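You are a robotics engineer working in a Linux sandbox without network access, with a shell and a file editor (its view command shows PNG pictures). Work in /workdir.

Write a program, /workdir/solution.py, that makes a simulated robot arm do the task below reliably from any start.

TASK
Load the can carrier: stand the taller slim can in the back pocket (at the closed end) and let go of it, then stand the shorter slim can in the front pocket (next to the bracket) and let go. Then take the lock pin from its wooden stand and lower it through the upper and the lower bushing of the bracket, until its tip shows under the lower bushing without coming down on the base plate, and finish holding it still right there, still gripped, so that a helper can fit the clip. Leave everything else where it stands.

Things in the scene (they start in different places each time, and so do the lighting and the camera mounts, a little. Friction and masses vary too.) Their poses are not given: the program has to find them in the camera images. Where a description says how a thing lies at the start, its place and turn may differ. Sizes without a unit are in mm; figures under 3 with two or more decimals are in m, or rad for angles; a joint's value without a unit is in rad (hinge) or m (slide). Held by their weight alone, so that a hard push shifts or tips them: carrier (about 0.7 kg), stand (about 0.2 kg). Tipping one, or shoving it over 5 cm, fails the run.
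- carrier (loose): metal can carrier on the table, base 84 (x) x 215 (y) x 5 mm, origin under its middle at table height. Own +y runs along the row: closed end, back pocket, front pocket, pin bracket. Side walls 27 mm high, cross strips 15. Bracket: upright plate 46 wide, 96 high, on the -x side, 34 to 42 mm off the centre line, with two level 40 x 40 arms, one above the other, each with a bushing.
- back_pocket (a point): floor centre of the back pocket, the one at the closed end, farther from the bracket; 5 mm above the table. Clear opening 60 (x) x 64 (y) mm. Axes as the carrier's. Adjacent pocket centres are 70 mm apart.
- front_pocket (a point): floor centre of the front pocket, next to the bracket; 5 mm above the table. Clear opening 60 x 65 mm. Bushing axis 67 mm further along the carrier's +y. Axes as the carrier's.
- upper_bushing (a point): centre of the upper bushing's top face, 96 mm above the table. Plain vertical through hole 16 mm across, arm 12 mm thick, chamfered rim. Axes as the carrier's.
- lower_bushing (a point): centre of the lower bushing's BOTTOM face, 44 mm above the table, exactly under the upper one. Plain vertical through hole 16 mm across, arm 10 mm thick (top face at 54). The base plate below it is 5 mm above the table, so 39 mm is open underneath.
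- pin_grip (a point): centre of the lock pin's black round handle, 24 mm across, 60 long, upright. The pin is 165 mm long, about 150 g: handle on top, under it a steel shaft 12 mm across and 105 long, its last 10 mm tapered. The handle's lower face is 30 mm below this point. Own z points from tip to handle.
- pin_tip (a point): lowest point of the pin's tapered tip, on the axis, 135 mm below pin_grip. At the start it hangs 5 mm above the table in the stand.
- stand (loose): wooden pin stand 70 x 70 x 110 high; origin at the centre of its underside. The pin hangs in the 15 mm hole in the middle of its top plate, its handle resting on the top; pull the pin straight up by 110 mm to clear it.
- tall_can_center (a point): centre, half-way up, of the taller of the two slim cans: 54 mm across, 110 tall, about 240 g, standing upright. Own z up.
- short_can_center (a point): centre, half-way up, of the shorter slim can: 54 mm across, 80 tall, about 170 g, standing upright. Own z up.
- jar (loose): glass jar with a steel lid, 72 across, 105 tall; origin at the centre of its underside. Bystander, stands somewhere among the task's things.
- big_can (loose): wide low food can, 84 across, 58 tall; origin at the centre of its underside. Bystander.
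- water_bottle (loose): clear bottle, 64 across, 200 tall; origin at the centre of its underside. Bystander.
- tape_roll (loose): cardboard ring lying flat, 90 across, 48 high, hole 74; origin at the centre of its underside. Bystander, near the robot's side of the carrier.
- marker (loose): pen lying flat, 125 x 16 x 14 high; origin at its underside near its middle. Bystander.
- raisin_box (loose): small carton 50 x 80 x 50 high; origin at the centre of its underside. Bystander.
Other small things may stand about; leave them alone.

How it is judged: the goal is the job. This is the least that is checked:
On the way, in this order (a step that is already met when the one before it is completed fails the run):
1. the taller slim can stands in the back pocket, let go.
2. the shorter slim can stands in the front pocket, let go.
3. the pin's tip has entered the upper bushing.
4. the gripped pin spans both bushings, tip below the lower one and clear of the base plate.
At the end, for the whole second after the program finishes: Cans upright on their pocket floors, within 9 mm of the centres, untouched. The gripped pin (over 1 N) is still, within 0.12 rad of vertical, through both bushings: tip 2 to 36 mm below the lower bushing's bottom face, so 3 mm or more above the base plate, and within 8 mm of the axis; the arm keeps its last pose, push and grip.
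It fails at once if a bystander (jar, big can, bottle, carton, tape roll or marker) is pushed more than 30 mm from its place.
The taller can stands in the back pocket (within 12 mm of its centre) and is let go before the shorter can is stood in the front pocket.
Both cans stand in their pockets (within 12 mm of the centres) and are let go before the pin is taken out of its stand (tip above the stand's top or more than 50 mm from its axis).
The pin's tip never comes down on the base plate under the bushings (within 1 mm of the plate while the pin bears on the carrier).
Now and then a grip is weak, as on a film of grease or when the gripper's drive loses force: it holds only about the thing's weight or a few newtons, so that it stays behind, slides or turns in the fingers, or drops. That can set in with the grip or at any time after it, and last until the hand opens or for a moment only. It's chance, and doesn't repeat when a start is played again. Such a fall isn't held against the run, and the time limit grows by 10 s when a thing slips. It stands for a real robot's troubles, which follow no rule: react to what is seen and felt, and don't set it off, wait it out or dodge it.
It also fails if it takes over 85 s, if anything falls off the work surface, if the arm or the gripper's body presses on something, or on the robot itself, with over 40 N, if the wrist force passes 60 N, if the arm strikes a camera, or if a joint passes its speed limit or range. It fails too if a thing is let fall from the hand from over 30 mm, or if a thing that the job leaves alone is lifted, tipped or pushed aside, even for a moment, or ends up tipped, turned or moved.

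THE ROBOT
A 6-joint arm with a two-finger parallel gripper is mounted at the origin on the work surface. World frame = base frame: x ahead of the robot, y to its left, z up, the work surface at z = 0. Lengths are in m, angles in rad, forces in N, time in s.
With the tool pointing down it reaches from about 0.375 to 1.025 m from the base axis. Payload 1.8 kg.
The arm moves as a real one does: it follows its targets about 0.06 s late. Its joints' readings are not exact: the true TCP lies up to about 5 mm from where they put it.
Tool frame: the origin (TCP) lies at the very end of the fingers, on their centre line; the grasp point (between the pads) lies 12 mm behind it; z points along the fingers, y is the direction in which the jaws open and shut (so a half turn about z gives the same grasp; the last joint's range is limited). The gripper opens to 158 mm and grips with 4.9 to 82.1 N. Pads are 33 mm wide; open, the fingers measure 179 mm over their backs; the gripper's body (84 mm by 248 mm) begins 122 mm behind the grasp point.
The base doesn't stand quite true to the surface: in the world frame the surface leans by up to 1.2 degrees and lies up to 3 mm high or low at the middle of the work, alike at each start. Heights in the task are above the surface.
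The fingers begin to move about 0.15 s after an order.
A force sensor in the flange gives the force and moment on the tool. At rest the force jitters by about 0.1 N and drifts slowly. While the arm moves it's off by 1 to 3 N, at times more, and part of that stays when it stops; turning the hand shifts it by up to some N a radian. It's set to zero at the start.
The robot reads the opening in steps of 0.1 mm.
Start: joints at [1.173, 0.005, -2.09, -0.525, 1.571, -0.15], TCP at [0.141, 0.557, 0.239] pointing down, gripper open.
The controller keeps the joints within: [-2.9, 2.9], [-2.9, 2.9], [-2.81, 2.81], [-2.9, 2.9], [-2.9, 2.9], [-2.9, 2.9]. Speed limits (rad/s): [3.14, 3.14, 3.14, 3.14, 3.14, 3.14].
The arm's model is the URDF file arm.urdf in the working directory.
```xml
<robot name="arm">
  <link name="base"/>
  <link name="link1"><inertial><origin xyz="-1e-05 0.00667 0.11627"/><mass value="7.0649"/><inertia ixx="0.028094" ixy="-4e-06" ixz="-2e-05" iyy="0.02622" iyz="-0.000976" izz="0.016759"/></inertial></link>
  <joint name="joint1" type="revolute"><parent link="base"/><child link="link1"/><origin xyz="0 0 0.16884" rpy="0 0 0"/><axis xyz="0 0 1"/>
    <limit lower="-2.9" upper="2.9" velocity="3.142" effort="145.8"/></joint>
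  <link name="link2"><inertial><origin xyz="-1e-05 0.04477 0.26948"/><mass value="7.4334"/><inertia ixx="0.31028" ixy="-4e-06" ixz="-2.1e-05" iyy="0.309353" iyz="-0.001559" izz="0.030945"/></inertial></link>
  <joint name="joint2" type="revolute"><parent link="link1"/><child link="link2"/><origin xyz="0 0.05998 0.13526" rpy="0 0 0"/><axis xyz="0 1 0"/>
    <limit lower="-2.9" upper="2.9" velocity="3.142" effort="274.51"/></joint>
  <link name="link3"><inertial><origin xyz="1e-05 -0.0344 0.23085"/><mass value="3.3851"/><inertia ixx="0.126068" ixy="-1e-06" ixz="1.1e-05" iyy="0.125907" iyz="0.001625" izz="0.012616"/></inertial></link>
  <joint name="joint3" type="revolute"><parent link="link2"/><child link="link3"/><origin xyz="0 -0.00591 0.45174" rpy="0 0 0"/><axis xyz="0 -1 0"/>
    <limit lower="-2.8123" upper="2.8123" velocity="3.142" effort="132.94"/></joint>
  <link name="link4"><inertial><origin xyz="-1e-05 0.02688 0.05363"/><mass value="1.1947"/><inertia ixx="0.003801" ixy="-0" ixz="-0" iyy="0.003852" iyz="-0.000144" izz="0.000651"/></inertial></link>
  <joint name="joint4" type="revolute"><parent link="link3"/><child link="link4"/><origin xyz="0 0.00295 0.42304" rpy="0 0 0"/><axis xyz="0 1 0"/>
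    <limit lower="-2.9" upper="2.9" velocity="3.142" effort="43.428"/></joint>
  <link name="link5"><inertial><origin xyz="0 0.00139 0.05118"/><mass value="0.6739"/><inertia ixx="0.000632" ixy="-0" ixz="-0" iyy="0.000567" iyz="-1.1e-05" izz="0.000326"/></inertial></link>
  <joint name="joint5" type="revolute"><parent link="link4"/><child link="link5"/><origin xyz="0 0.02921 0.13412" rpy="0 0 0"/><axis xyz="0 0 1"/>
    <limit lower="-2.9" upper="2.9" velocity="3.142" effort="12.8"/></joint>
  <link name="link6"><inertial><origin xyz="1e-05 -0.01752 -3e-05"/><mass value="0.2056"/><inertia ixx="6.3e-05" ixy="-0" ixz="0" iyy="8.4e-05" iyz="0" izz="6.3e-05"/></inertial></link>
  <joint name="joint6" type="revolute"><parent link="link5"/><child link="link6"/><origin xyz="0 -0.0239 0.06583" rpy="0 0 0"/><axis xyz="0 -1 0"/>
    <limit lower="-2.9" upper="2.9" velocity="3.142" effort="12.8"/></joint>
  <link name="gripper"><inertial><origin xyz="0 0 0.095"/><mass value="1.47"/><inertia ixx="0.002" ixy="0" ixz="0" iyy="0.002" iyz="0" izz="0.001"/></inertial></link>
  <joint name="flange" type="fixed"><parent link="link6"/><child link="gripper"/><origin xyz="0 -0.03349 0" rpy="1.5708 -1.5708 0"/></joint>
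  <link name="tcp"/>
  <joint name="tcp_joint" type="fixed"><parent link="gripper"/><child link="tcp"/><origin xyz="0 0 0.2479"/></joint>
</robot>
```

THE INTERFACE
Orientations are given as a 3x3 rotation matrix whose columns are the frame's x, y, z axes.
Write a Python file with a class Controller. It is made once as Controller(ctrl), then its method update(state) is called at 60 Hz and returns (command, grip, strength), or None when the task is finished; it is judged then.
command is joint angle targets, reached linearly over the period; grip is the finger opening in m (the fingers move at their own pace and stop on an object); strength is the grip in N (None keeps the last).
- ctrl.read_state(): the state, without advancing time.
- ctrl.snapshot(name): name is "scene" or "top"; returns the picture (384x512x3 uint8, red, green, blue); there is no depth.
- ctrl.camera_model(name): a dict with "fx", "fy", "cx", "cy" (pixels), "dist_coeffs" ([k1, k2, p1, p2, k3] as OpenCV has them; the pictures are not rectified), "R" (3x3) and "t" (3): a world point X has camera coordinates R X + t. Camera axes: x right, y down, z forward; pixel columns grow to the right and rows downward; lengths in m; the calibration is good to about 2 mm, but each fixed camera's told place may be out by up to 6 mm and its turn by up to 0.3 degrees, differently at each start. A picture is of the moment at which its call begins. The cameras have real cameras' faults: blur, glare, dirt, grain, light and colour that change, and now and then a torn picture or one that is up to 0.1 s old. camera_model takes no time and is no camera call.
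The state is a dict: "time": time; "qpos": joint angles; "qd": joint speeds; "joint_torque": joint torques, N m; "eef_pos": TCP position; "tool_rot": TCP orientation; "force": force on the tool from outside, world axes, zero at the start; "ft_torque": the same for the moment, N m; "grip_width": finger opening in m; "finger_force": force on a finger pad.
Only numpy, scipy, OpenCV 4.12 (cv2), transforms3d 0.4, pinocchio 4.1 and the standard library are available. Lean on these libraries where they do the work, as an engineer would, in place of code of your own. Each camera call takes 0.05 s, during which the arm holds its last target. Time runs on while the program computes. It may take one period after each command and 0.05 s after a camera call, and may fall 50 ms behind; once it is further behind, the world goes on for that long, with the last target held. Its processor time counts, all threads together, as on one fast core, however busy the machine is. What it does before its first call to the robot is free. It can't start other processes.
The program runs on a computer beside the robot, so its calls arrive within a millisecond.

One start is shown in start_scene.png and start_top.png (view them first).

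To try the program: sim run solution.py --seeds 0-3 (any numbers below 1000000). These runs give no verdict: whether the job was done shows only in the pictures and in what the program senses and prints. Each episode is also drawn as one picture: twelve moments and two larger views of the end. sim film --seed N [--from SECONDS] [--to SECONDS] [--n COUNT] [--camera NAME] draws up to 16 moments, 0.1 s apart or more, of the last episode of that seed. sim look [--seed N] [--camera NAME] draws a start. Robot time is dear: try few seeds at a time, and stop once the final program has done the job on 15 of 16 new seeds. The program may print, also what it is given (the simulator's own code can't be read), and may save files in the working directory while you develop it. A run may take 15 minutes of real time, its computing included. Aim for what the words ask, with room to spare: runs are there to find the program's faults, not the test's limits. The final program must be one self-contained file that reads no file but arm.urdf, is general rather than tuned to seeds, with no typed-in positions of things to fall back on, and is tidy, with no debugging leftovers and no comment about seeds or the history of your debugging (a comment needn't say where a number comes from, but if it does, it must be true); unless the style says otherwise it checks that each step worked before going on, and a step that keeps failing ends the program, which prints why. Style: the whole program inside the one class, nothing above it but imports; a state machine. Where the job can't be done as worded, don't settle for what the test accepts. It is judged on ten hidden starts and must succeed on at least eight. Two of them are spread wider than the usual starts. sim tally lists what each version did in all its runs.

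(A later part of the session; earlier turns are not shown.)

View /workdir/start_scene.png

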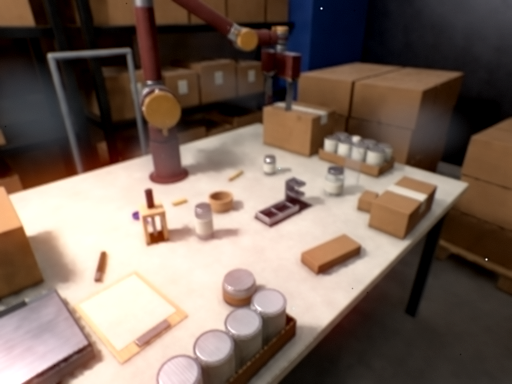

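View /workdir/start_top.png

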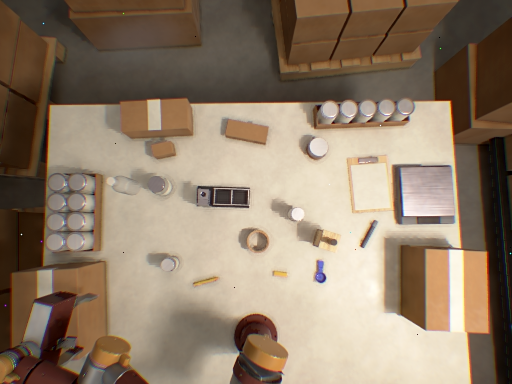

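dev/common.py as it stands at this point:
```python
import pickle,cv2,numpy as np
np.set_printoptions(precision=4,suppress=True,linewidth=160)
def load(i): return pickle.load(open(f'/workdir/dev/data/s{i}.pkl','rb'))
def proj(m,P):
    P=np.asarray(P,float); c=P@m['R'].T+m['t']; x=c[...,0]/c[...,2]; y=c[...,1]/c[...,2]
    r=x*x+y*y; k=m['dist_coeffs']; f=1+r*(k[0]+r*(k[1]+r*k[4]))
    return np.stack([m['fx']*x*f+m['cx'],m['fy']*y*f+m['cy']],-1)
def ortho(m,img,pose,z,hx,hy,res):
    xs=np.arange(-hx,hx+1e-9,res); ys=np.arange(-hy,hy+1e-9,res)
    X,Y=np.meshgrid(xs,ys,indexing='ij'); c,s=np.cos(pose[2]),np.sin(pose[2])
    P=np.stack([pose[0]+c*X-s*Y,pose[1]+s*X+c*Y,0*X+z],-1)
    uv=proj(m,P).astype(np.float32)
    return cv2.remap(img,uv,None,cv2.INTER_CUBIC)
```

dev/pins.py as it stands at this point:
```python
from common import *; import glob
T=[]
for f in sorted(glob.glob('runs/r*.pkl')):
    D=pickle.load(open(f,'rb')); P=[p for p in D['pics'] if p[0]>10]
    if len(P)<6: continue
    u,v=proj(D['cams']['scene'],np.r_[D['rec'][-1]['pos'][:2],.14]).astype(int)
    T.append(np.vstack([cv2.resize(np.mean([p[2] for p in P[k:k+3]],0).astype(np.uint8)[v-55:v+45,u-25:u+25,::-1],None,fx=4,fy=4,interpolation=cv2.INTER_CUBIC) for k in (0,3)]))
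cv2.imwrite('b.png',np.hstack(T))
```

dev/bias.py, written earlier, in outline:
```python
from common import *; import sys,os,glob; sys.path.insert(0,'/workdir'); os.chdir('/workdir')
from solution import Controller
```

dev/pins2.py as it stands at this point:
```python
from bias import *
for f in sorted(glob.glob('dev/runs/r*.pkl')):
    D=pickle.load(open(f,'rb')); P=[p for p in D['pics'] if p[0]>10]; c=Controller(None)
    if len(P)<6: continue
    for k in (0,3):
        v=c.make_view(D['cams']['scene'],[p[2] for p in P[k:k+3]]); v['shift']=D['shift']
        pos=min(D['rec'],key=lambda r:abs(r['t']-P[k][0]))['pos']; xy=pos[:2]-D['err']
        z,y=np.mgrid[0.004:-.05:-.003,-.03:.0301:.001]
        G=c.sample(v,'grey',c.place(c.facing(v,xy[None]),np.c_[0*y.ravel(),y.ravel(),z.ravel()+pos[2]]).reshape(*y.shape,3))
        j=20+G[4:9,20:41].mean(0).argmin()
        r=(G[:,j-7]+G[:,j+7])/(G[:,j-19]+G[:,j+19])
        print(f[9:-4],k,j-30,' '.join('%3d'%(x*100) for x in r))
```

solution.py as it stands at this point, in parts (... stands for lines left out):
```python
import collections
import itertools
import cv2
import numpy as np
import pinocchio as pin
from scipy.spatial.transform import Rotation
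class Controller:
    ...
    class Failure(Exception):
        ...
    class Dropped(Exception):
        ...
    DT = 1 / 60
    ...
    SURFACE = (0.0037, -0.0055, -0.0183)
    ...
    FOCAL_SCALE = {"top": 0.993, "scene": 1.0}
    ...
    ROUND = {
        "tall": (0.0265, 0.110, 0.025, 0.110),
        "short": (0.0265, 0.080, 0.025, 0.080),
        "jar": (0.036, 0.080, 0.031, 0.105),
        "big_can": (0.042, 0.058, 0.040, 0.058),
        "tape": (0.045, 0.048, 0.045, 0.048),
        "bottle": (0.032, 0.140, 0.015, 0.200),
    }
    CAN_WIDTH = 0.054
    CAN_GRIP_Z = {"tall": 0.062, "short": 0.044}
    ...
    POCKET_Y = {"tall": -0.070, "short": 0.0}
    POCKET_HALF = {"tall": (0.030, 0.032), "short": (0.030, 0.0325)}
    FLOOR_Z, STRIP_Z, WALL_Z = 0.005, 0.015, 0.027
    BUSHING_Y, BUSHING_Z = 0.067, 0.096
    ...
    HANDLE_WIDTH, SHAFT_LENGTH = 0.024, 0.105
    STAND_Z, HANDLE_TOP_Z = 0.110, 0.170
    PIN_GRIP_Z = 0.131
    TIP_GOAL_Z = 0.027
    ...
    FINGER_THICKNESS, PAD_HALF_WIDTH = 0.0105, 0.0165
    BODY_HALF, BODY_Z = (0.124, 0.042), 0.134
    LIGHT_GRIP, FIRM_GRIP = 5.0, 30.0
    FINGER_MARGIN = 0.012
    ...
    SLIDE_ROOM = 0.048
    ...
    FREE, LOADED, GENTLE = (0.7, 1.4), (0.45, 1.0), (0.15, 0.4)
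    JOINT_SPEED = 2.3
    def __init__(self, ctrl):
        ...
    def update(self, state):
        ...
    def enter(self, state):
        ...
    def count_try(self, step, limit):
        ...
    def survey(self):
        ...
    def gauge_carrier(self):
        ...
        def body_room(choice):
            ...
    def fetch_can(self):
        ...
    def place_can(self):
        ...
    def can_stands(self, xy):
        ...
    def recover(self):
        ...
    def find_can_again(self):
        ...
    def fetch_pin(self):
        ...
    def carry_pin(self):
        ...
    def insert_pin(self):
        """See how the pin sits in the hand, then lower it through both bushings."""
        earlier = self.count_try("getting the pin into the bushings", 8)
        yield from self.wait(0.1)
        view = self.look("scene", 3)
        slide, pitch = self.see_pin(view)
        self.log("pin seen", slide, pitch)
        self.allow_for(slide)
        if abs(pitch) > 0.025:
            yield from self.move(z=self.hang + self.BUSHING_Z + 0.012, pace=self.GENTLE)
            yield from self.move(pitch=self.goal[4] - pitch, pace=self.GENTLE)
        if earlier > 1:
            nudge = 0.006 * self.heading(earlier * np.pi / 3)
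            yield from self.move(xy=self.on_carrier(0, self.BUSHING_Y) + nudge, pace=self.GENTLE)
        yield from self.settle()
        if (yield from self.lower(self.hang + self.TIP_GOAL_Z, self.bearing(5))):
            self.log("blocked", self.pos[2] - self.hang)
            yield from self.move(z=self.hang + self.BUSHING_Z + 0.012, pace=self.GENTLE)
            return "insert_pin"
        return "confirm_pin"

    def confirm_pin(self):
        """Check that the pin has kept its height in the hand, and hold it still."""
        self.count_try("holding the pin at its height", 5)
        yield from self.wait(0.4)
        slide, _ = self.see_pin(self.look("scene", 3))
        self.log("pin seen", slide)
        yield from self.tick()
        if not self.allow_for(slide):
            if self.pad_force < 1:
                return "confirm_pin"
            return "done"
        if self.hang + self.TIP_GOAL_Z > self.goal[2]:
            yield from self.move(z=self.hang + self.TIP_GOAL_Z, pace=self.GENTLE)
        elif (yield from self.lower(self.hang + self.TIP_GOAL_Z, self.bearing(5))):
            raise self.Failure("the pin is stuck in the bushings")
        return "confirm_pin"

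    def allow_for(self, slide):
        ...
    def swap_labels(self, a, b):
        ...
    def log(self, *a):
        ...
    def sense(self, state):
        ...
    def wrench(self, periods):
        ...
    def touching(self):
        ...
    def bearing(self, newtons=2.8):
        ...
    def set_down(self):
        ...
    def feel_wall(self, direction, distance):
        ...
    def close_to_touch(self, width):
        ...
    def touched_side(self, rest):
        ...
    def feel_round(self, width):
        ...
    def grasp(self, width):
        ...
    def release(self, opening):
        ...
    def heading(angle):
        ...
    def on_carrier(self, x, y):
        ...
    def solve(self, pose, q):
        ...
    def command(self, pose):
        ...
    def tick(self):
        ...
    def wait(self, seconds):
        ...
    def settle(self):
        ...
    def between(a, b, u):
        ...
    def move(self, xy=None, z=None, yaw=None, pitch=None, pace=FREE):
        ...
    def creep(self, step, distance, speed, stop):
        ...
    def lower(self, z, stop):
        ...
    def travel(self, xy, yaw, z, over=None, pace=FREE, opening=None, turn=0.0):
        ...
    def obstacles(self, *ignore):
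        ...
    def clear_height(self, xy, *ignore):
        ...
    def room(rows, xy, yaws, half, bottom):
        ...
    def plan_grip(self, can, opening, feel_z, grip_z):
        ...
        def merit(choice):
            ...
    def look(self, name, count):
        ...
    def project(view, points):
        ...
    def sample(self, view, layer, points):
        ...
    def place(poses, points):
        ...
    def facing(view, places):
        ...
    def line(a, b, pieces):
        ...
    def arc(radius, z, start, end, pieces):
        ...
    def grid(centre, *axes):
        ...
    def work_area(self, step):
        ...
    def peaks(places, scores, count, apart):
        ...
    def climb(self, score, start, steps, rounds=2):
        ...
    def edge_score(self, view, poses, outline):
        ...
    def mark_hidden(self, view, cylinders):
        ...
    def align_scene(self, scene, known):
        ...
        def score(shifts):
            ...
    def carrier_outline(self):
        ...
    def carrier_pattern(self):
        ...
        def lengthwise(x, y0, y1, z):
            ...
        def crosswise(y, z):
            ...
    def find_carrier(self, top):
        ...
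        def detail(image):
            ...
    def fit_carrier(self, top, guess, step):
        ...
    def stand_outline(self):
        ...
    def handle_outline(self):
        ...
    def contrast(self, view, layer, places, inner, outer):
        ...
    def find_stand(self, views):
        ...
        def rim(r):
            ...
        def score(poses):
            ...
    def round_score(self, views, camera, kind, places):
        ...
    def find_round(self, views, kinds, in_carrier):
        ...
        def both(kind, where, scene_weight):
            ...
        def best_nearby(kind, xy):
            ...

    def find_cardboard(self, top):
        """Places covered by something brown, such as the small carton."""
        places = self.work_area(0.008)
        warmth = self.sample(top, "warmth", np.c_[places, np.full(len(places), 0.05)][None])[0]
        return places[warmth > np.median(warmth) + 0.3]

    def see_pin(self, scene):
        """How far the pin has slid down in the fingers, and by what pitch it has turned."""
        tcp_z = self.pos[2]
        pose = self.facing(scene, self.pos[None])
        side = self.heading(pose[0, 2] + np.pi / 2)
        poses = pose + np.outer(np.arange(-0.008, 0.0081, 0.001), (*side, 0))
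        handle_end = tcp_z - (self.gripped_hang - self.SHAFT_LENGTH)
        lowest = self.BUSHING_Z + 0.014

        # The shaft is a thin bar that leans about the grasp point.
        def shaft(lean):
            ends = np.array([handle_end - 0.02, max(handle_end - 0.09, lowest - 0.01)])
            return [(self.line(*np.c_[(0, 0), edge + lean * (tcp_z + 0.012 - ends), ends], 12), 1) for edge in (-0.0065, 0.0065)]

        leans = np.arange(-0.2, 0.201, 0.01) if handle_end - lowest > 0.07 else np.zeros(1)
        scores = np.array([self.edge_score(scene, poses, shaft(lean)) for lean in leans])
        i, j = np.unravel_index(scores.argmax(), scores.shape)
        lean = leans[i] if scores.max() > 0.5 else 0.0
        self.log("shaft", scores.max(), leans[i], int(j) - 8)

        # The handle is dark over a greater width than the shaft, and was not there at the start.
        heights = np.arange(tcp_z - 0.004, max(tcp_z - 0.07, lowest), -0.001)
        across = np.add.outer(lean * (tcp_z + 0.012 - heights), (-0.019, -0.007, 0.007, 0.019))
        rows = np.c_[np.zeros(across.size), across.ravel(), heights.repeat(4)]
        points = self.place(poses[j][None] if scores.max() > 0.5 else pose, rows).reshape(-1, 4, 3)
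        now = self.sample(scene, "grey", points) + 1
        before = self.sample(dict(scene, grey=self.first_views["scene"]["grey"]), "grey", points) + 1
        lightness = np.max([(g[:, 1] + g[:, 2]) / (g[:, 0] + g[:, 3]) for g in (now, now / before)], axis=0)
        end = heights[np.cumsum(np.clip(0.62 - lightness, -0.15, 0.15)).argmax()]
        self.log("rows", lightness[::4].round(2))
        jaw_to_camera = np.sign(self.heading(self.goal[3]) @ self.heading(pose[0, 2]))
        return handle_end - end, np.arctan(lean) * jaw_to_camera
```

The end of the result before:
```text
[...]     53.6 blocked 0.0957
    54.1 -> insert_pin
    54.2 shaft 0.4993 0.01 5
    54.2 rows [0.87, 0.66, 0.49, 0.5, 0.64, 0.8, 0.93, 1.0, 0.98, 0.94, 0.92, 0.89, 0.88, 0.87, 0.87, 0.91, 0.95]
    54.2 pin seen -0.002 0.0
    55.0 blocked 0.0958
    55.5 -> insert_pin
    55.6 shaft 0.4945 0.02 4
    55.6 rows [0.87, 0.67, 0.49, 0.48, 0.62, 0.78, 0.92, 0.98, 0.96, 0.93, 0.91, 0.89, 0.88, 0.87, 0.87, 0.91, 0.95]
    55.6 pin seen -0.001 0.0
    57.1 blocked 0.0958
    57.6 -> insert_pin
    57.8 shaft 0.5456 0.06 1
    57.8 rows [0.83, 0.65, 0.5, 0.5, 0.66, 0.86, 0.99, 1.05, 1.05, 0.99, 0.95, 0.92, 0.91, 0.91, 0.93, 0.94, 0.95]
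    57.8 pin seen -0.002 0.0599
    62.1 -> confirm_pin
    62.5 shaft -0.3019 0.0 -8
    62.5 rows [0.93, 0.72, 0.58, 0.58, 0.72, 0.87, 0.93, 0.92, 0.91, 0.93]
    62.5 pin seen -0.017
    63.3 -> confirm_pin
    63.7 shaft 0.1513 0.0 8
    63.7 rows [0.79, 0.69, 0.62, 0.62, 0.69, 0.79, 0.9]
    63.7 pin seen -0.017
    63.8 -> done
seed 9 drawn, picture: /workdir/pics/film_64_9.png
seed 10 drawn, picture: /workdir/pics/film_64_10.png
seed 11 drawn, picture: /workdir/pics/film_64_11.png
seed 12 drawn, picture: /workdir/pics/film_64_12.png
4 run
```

```bash
cd /workdir/dev; cat > pins.py <<'E'
from common import *; import glob,sys
T=[]
for s in sys.argv[1:]:
    D=pickle.load(open(f'runs/r{s}.pkl','rb')); P=[p for p in D['pics'] if p[0]>35 and p[1]=='scene']
    u,v=proj(D['cams']['scene'],np.r_[D['rec'][-1]['pos'][:2],.16]).astype(int)
    G=[[p for p in D['pics'] if p[0]<2 and p[1]=='scene'],P[:3],P[-3:]]
    T+=[cv2.resize(np.mean([p[2] for p in g],0).astype(np.uint8)[v-40:v+40,u-20:u+20,::-1],None,fx=5,fy=5,interpolation=cv2.INTER_CUBIC) for g in G]
cv2.imwrite('b.png',np.hstack(T))
E
python pins.py 11 12
```

View /workdir/dev/b.png

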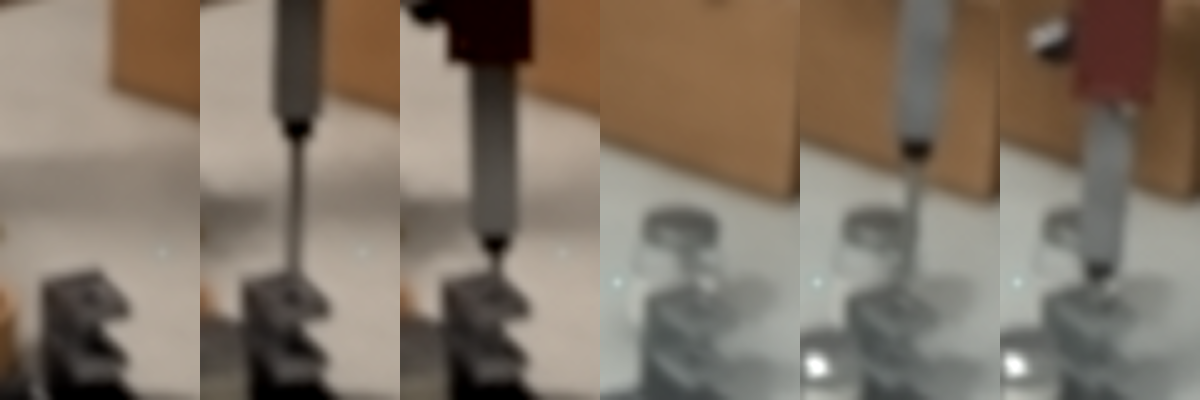

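```bash
cd /workdir; python - <<'E'
s=open('solution.py').read()
def rep(a,b):
    global s
    assert s.count(a)==1,(a,s.count(a)); s=s.replace(a,b)
s=s[:s.index("    def see_pin(")]+'''    def see_pin(self, scene):
        """How far the pin has slid down in the fingers, and by what pitch it has turned."""
        pose = self.facing(scene, self.pos[None])
        handle_end = self.pos[2] - (self.gripped_hang - self.SHAFT_LENGTH)

        # The picture on an upright plane through the hand, a millimetre to a cell: as it is,
        # and divided by the first picture, which removes the background.
        heights = np.arange(self.pos[2] - 0.004, max(handle_end - 0.09, self.BUSHING_Z + 0.014), -0.001)
        z, y = np.meshgrid(heights, np.arange(-60, 61) / 1000, indexing="ij")
        points = self.place(pose, np.c_[np.zeros(y.size), y.ravel(), z.ravel()]).reshape(*y.shape, 3)
        now = self.sample(scene, "grey", points) + 1
        change = now / (self.sample(dict(scene, grey=self.first_views["scene"]["grey"]), "grey", points) + 1)

        def lightness(image, inner, outer):
            """Each cell's neighbours at the inner distance, as a share of those at the outer."""
            return ((np.roll(image, inner, 1) + np.roll(image, -inner, 1))
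                    / (np.roll(image, outer, 1) + np.roll(image, -outer, 1)))

        # Below the fingertips the handle is dark over a greater width than the shaft.
        wide = np.maximum(lightness(now, 7, 19), lightness(change, 7, 19))
        column = 52 + (now * change)[5:16, 52:69].mean(axis=0).argmin()
        profile = wide[:70, column]
        darkest = profile[:18].argmin()
        slide = 0.0
        if profile[darkest] < 0.68:
            level = (profile[darkest] + 0.87) / 2
            slide = handle_end - heights[darkest + np.cumsum(np.clip(level - profile[darkest:], -0.15, 0.15)).argmax()]

        # The shaft is a thin dark line that leans about the grasp point.
        thin = np.minimum(lightness(change, 1, 12), 1)
        rows = np.arange(len(heights))
        leans = np.arange(-0.2, 0.201, 0.005)
        lines = np.rint(column + np.arange(-3, 4)[:, None, None] + leans[:, None] * rows).astype(int)
        lean = leans[thin[rows, lines].mean(axis=2).min(axis=0).argmin()]
        jaw_to_camera = np.sign(self.heading(self.goal[3]) @ self.heading(pose[0, 2]))
        return slide, -np.arctan(lean) * jaw_to_camera
'''
rep("if abs(pitch) > 0.025:","if earlier == 1 and abs(pitch) > 0.03:")
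s=s.replace("self.bearing(5)","self.bearing(4)")
open('solution.py','w').write(s)
E
cd dev; cat > pins2.py <<'E'
from bias import *
for f in sorted(glob.glob('dev/runs/r*.pkl')):
    D=pickle.load(open(f,'rb')); P=[p for p in D['pics'] if p[0]>35 and p[1]=='scene']; c=Controller(None)
    if len(P)<6: continue
    class C:
        def camera_model(s,n): return D['cams'][n]
        def snapshot(s,n): return next(s.it)[2]
    c.ctrl=C(); c.camera_error=D['err']; c.scene_shift=D['shift']
    c.ctrl.it=iter([p for p in D['pics'] if p[0]<1 and p[1]=='scene']); c.first_views={'scene':c.look('scene',6)}
    R=D['rec']; c.gripped_hang=[R[i]['pos'][2] for i in range(1,len(R)) if R[i]['held'] and not R[i-1]['held']][-1]-.005
    o=[]
    for k in range(0,len(P),3):
        c.ctrl.it=iter(P[k:k+3]); r=min(R,key=lambda r:abs(r['t']-P[k][0])); c.pos=r['pos']; c.goal=r['goal']
        o.append('(%.0f %.3f|%.2f)'%(*np.array(c.see_pin(c.look('scene',3)))*(1e3,1),np.r_[c.goal,0][4]))
    print(f,*o)
E
python pins2.py
```

```text
dev/runs/r0.pkl (1 -0.010|0.00) (1 -0.085|0.00)
dev/runs/r1.pkl (-4 -0.000|0.00) (-5 -0.035|0.00)
dev/runs/r10.pkl (-4 -0.000|0.00) (-5 -0.035|0.00)
dev/runs/r11.pkl (1 -0.000|0.00) (2 0.010|0.03)
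dev/runs/r12.pkl (-1 0.005|0.00) (-1 -0.025|0.06) (-1 -0.025|0.06) (-1 -0.025|0.06) (-1 -0.015|-0.00) (-0 0.095|-0.00)
dev/runs/r2.pkl (2 -0.000|0.00) (2 -0.159|0.00)
dev/runs/r4.pkl (2 0.005|0.00) (4 -0.139|0.00)
dev/runs/r5.pkl (3 0.005|0.00) (3 -0.100|0.00)
dev/runs/r6.pkl (-1 0.005|0.00) (3 -0.124|0.00)
dev/runs/r7.pkl (0 0.015|0.00) (-1 -0.040|0.00)
dev/runs/r8.pkl (0 0.030|0.00) (1 0.010|0.00)
dev/runs/r9.pkl (-1 0.005|0.00) (0 0.065|0.00)
```

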